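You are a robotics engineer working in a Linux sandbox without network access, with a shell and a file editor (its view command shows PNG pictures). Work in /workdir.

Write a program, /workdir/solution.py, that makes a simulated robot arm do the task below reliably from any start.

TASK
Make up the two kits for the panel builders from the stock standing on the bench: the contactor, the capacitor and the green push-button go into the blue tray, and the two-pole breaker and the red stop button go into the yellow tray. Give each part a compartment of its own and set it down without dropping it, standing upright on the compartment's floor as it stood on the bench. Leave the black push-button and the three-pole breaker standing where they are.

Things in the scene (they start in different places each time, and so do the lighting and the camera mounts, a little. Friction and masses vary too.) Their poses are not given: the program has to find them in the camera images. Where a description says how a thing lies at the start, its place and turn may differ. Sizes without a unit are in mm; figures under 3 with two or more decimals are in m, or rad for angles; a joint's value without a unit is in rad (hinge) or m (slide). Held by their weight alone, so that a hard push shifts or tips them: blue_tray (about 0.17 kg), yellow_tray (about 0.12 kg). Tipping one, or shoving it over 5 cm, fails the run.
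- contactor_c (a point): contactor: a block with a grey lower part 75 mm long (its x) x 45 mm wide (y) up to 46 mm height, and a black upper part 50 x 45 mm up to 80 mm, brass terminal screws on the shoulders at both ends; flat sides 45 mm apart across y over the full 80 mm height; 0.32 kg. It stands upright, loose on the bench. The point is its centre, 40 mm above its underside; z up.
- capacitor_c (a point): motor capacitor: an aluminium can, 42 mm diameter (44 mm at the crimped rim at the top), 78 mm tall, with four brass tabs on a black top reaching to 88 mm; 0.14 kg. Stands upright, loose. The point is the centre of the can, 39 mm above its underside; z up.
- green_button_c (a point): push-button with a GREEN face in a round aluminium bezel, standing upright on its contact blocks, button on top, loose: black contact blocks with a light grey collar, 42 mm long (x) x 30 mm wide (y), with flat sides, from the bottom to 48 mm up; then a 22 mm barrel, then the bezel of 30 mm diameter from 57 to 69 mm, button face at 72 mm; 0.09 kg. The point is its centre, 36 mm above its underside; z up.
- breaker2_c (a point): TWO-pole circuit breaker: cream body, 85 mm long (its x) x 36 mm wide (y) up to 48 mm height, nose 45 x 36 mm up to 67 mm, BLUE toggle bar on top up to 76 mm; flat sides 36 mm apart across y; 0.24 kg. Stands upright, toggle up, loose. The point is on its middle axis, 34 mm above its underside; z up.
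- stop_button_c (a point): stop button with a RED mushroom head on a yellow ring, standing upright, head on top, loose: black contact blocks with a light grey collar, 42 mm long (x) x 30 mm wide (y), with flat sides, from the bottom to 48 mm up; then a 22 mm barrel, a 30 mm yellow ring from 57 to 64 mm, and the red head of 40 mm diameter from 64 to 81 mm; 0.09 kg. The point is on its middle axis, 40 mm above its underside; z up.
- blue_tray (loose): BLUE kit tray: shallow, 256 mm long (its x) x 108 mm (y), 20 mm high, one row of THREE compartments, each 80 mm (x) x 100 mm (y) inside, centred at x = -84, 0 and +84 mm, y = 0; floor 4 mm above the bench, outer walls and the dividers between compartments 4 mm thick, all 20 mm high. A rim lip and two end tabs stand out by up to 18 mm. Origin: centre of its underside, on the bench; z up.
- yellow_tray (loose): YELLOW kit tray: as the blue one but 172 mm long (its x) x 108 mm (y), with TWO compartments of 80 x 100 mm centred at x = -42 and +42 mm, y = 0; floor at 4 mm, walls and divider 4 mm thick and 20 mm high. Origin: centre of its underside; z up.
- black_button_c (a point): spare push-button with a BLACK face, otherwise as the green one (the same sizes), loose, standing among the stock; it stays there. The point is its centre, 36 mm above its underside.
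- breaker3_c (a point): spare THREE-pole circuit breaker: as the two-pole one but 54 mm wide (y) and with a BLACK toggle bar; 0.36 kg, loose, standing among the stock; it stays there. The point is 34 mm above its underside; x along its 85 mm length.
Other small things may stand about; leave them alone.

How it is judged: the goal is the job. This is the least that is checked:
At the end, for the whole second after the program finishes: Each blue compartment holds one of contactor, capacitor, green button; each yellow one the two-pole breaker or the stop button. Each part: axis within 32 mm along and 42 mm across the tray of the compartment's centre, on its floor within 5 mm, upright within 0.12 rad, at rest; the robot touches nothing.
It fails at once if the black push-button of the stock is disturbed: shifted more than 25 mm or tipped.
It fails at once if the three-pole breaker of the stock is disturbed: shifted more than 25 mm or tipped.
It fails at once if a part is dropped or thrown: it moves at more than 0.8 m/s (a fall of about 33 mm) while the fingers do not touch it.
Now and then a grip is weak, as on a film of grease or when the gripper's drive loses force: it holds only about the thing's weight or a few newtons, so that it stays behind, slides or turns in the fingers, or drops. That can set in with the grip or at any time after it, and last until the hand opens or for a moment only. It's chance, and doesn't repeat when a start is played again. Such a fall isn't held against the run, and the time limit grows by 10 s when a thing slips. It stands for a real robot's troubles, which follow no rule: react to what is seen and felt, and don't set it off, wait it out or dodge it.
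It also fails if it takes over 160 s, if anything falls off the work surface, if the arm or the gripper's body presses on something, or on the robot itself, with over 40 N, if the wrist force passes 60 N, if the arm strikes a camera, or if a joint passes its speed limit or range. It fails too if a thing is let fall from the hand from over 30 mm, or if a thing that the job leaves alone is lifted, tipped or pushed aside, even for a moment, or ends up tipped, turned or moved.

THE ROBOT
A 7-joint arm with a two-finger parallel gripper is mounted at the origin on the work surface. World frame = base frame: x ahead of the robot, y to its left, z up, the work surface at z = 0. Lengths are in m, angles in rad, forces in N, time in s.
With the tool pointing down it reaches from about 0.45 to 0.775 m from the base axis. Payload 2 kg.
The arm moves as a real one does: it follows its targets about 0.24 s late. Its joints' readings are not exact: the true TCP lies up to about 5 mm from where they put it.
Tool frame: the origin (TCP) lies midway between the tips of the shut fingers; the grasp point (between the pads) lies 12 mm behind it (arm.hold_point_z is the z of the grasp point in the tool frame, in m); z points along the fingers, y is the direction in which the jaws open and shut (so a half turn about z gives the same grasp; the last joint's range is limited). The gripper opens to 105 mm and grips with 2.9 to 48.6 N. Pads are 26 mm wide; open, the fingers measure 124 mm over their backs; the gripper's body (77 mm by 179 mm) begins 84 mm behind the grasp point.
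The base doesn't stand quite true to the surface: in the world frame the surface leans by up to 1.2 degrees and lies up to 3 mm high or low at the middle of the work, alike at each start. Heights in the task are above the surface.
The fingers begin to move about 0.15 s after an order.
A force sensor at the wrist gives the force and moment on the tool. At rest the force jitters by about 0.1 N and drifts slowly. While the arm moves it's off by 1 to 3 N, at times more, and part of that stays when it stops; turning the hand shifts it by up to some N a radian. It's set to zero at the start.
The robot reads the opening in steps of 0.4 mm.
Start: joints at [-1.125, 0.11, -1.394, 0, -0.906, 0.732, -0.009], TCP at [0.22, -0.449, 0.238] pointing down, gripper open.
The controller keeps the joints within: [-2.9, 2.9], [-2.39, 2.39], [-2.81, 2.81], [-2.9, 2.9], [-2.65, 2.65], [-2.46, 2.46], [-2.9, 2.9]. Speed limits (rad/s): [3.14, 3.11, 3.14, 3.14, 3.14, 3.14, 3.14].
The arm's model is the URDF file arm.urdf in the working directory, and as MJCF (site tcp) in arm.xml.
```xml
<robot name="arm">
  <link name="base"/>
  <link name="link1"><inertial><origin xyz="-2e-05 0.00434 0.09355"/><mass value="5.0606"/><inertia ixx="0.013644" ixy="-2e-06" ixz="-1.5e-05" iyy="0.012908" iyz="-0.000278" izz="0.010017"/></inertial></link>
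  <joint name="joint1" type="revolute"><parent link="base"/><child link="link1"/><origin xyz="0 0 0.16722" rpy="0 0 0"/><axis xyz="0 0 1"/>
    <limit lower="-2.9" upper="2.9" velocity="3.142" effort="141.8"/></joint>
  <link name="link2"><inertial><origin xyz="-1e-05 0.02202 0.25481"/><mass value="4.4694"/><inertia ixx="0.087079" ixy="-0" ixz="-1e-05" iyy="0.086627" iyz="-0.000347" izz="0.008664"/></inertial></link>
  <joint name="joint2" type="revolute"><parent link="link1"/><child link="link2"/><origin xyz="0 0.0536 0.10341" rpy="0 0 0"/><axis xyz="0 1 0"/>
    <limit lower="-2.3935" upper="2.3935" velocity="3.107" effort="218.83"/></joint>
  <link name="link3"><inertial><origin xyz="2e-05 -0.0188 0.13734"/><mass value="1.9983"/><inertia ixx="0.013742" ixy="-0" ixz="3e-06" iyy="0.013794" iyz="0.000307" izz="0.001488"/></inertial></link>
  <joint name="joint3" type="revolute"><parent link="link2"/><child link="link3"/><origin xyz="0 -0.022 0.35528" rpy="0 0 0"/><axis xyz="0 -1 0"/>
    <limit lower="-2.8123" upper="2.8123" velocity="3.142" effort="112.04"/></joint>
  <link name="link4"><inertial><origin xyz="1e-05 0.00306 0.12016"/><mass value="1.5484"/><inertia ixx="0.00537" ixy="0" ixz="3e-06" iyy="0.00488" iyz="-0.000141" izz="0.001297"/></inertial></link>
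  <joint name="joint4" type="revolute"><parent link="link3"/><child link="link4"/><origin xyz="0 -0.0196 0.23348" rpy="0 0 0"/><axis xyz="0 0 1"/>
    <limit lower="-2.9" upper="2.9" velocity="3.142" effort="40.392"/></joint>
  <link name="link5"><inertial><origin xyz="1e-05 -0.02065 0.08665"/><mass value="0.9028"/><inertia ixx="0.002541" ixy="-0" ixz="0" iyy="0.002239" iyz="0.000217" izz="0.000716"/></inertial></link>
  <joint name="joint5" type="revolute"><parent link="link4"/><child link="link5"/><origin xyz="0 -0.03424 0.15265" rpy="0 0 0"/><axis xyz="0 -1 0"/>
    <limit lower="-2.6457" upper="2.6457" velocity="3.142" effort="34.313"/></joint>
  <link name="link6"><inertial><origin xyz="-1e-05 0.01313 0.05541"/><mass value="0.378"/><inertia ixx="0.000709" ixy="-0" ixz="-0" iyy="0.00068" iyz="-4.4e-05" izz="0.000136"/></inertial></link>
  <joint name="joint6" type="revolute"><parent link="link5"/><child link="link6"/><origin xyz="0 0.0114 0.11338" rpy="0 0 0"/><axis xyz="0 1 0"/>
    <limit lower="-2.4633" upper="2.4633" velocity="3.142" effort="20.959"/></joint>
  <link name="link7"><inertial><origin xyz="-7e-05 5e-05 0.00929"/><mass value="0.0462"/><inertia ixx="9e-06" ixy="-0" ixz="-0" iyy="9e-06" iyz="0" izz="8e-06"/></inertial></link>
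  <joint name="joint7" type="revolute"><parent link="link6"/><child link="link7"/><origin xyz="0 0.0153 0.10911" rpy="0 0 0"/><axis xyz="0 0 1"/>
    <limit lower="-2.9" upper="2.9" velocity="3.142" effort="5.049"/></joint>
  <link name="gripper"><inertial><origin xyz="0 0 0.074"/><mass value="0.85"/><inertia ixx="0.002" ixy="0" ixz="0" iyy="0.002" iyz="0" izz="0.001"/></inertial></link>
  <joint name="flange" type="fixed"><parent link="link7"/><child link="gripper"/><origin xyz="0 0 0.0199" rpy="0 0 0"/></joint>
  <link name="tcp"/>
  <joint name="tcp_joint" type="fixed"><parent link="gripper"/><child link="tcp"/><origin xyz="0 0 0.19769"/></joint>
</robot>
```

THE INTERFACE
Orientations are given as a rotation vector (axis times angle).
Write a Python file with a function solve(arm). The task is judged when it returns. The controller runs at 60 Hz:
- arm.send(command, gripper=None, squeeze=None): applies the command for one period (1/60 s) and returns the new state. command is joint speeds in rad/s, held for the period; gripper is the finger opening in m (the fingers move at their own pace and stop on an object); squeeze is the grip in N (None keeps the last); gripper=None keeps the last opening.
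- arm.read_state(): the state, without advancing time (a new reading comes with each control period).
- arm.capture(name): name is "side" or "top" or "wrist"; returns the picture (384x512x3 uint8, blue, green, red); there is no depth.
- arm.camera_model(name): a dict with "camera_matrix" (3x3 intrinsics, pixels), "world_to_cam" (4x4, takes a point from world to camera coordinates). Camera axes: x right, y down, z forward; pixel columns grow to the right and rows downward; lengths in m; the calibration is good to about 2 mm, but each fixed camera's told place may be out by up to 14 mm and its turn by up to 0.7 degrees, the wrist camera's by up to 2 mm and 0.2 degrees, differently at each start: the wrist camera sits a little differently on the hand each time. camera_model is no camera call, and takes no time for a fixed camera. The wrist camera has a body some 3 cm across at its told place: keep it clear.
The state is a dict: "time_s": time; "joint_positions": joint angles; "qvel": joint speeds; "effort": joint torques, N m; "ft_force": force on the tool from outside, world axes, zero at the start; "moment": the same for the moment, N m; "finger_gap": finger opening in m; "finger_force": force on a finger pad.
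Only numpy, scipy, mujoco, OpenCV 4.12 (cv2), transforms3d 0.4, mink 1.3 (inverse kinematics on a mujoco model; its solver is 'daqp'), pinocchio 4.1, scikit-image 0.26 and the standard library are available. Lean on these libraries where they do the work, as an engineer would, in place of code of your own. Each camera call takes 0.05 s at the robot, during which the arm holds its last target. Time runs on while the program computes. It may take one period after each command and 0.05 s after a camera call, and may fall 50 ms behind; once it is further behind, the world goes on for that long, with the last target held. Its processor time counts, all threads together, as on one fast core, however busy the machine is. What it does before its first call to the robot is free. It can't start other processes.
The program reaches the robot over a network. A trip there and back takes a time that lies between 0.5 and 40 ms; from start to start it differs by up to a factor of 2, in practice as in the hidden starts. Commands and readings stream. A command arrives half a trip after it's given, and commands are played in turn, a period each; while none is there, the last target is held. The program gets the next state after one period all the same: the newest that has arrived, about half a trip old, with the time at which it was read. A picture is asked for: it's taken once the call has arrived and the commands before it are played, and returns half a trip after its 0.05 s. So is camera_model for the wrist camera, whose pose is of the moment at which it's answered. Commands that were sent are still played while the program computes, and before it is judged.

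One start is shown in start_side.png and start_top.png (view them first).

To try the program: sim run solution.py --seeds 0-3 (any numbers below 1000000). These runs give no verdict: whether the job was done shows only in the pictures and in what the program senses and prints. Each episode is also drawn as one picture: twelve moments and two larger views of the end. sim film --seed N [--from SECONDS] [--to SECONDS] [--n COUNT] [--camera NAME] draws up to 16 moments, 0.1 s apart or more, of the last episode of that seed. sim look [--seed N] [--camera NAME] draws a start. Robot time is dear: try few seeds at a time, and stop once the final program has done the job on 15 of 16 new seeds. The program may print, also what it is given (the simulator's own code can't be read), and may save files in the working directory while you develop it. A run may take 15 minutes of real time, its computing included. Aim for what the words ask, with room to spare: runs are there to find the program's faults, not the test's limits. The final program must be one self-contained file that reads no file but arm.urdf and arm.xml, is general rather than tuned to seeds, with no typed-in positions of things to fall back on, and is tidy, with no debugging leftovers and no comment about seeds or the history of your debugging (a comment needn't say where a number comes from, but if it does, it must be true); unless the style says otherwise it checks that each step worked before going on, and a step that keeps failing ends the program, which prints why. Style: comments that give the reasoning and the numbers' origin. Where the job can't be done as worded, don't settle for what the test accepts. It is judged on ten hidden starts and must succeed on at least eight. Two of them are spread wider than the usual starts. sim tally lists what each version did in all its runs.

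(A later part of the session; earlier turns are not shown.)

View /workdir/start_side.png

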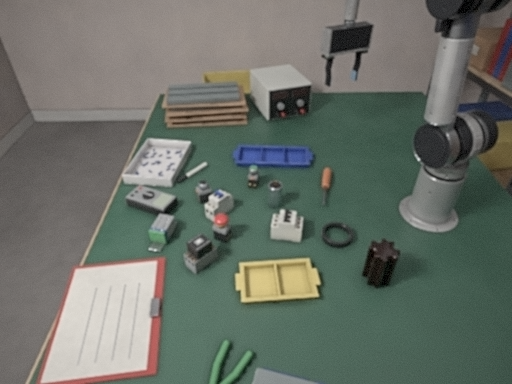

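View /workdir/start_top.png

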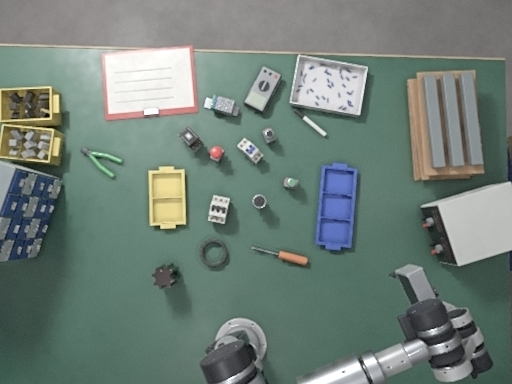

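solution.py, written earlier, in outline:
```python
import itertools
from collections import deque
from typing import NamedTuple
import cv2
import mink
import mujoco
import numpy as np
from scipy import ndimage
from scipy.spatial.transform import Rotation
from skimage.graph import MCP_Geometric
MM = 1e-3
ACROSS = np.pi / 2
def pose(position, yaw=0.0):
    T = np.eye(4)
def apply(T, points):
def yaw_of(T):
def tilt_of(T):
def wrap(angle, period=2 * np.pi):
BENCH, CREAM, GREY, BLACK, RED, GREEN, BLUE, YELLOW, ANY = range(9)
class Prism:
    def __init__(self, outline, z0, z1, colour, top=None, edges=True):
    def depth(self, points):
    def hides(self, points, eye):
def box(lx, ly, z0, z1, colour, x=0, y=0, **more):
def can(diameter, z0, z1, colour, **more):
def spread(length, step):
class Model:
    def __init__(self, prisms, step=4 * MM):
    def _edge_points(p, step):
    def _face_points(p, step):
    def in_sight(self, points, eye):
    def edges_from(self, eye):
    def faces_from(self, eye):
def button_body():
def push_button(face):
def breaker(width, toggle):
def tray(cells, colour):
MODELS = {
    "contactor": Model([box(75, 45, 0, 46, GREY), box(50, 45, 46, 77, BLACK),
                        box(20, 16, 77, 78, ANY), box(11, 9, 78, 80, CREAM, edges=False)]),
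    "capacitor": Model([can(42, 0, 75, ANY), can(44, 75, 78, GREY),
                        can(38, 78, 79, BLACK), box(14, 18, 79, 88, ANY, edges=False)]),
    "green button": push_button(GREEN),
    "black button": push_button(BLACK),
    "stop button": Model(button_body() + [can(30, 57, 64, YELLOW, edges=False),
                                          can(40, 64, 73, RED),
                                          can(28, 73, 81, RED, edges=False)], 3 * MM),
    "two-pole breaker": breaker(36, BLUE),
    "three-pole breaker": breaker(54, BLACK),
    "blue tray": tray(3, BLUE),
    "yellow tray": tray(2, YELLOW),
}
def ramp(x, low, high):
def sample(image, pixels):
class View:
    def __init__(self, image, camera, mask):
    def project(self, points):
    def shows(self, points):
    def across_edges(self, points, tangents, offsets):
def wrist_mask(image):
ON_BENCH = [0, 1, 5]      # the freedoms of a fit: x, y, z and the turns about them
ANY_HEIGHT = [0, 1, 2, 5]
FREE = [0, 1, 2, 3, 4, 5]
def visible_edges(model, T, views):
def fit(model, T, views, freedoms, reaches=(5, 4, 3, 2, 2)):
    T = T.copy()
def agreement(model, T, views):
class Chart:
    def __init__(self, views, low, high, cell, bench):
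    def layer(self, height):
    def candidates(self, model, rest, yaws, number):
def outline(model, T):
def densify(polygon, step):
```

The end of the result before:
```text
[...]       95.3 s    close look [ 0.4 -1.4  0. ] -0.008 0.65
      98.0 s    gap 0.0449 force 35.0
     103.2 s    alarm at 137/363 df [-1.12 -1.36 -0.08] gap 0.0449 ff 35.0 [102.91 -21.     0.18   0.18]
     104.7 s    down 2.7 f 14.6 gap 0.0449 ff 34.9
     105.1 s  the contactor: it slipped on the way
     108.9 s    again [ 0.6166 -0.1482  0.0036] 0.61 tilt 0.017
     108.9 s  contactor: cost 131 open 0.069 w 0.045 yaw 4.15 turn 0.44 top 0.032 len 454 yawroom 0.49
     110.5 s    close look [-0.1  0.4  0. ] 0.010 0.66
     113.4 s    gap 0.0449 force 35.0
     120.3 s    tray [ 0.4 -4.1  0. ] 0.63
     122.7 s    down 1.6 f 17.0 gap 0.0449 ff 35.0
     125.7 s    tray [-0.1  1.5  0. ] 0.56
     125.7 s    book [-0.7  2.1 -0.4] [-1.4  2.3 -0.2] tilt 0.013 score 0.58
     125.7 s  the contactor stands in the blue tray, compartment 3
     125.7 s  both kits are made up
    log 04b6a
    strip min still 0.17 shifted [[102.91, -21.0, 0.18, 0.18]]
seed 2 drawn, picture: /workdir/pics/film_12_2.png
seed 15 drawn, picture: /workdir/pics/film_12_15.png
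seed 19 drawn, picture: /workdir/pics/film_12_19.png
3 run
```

```bash
cd /workdir; ls -la data; rm data/r_2fc5c.pkl data/r_04b6a.pkl; cat > t6.py <<'E'
from solution import *
import pickle,sys
r=pickle.load(open(f'data/r_{sys.argv[1]}.pkl','rb')); L=r['log']
m=mujoco.MjModel.from_xml_path('arm.xml'); d=mujoco.MjData(m)
def fk(q): d.qpos[:]=q; mujoco.mj_kinematics(m,d); return d.site_xpos[0].copy()
P=np.array([fk(q) for q in L[:,9:16]]); Q=np.array([fk(q+L[0,9:16]) for q in L[:,16:23]])
g=floor_grid(outline(MODELS[n],T) for n,T in r['poses'].items())
im=cv2.resize(np.dstack([255-r['clutter']*120-g*100,255-r['clutter']*120,255-r['clutter']*120]).astype('uint8'),None,fx=4,fy=4,interpolation=0)
held=L[:,2]>5
from scipy.spatial import cKDTree
dev=cKDTree(np.vstack([densify(Q[held],.0005)])[:,:2]).query(P[held][:,:2])[0]; print('dev',np.percentile(dev,[50,90,99,100]))
for p in P[held]: cv2.circle(im,tuple(np.int32((p[:2]-FLOOR_LOW)[::-1]*1000)),1,(0,0,255),-1)
cv2.imwrite('m.png',im[::-1,::-1])
t=np.arange(L[0,0],14,1/60); u=np.interp(t,L[:,0],Q[:,1]); y=np.interp(t,L[:,0],P[:,1])
from scipy.optimize import least_squares
from scipy.signal import lfilter
def sim(p):
    x=np.interp(t-p[0],t,u)-u[0]
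    for tau in p[1:]: a=np.exp(-1/60/abs(tau)); x=lfilter([1-a],[1,-a],x)
    return x+u[0]-y
s=least_squares(sim,[.05,.1,.05]); print(s.x,abs(s.fun).max())
E
python t6.py a5541
```

View /workdir/m.png

View /workdir/pics/film_12_15.png

```text
total 265080
drwxr-xr-x 2 agent agent     4096 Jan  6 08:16 .
drwxr-xr-x 4 agent agent     4096 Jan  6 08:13 ..
-rw-r--r-- 1 agent agent 67108864 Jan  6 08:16 r_04b6a.pkl
-rw-r--r-- 1 agent agent 67108864 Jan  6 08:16 r_2fc5c.pkl
-rw-r--r-- 1 agent agent 65404766 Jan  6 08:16 r_a5541.pkl
-rw-r--r-- 1 agent agent 22206460 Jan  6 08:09 r_d853d.pkl
-rw-r--r-- 1 agent agent  7083632 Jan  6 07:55 s0.pkl
-rw-r--r-- 1 agent agent  7083632 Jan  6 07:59 s15.pkl
-rw-r--r-- 1 agent agent  7083632 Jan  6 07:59 s19.pkl
-rw-r--r-- 1 agent agent  7083632 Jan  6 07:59 s2.pkl
-rw-r--r-- 1 agent agent  7083632 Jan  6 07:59 s24.pkl
-rw-r--r-- 1 agent agent  7083632 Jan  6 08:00 s25.pkl
-rw-r--r-- 1 agent agent  7083632 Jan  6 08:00 s28.pkl
dev [0.00058296 0.00176246 0.00343311 0.0044445 ]
[0.13589483 0.11616246 0.0002512 ] 0.003926398433938522
```

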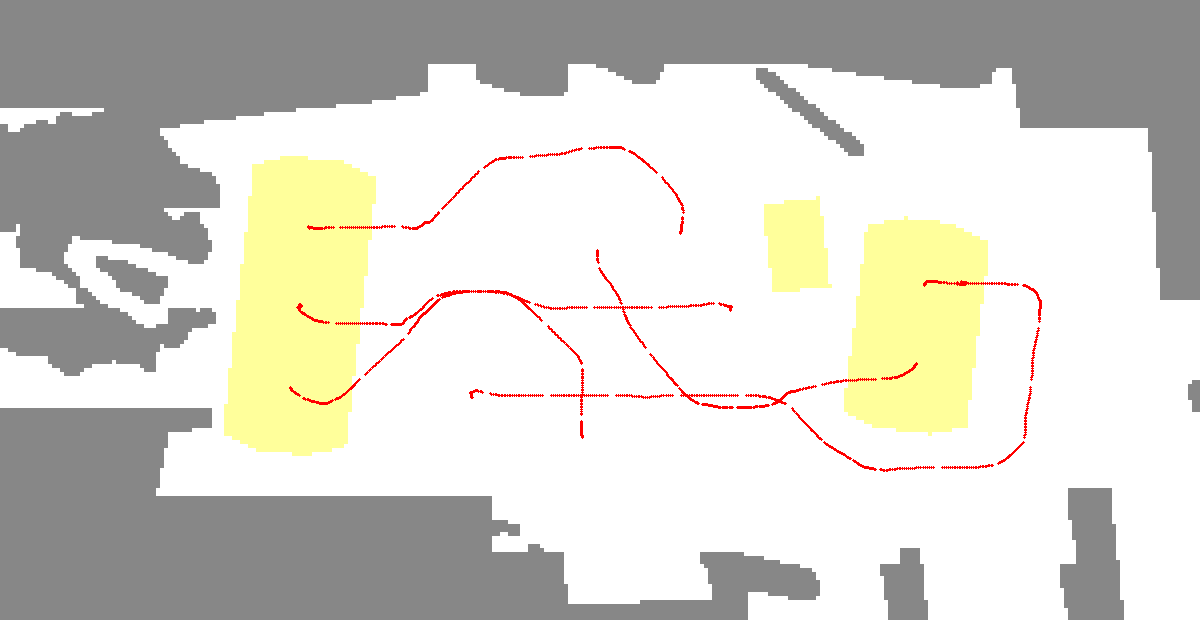

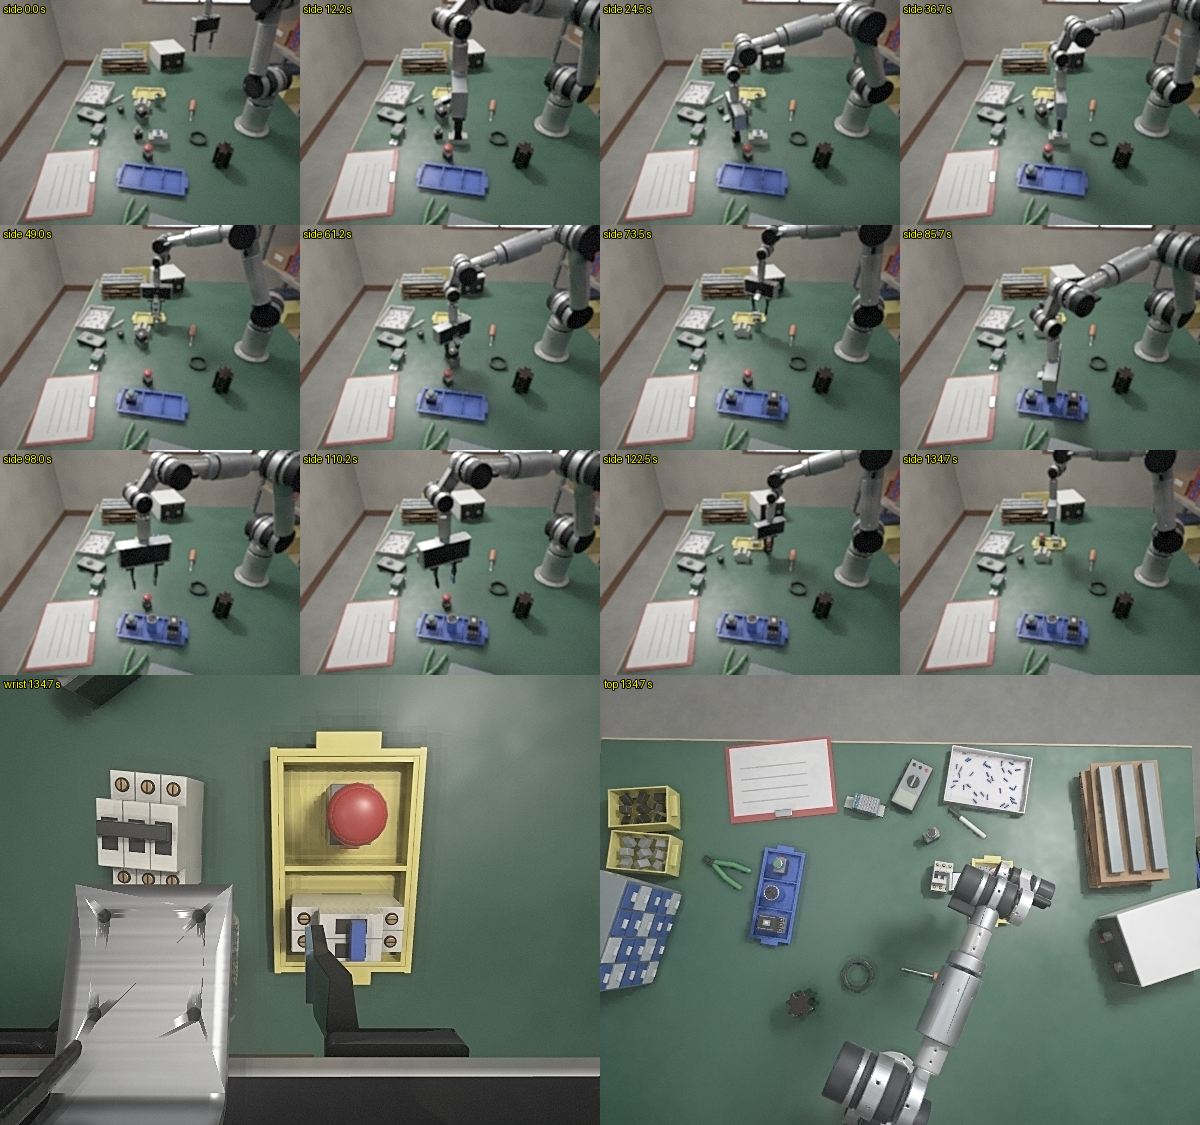

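```bash
cd /workdir; cat > t7.py <<'E'
import pickle,cv2,numpy as np
r=pickle.load(open('data/r_a5541.pkl','rb')); L=r['log']; P=r['pics'][11:]
groups=[];cur=[]
for p in P:
    i=np.searchsorted(L[:,0],p['t'])
    if L[min(i,len(L)-1),2]>5: cur.append(p['im'])
    elif cur: groups.append(cur);cur=[]
def mk(eps,ab,off):
  def feat(im):
    g=cv2.Sobel(np.log(cv2.GaussianBlur(im[150:330,214:250].astype('f'),(0,0),1)+off),-1,0,1,scale=1/8)
    c=np.sqrt(cv2.GaussianBlur((g*g).sum(2),(0,0),2.5)+eps**2)[...,None]
    g=g/c
    if ab: g=np.linalg.norm(g,axis=2)
    return np.ascontiguousarray(g[:,8:-8])
  return feat
for a in [(.02,0,15),(.04,0,30),(.02,1,15),(.04,1,30)]:
    f=mk(*a); out=[]
    for g in groups:
        F=[f(i) for i in g]
        c=np.array([cv2.matchTemplate(x,F[0][40:165],cv2.TM_CCOEFF_NORMED)[:,0] for x in F[1:]])
        c2=np.array([cv2.matchTemplate(x,y[40:165],cv2.TM_CCOEFF_NORMED)[:,0] for x,y in zip(F[1:],F)])
        out.append('%.2f/%.2f/%.2f'%(c[:,37:44].max(1).min(),c2[:,37:44].max(1).min(),c[:,:34].max()))
    print(a,out)
cv2.imwrite('m.png',np.vstack([np.hstack(([x[150:330,200:270] for x in g]+[g[0][:180,:70]*0]*22)[:22]) for g in groups]))
o=pickle.load(open('data/s0.pkl','rb'))
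cv2.imwrite('m2.png',np.hstack([cv2.resize(o[0]['im'][170:290,392:512],None,fx=5,fy=5,interpolation=2),cv2.resize(o[1]['im'][30:150,220:340],None,fx=5,fy=5,interpolation=2)]))
E
python t7.py
```

View /workdir/m.png

View /workdir/m2.png

```text
(0.02, 0, 15) ['0.59/0.68/0.30', '0.62/0.88/0.14', '0.83/0.87/0.19', '0.34/0.76/0.18', '0.65/0.75/0.34']
(0.04, 0, 30) ['0.65/0.74/0.29', '0.68/0.91/0.12', '0.89/0.93/0.18', '0.40/0.87/0.22', '0.68/0.80/0.30']
(0.02, 1, 15) ['0.51/0.66/0.27', '0.68/0.82/0.38', '0.79/0.83/0.09', '0.47/0.74/0.14', '0.50/0.62/0.17']
(0.04, 1, 30) ['0.56/0.73/0.28', '0.73/0.87/0.39', '0.88/0.91/0.17', '0.62/0.87/0.18', '0.53/0.69/0.19']
```

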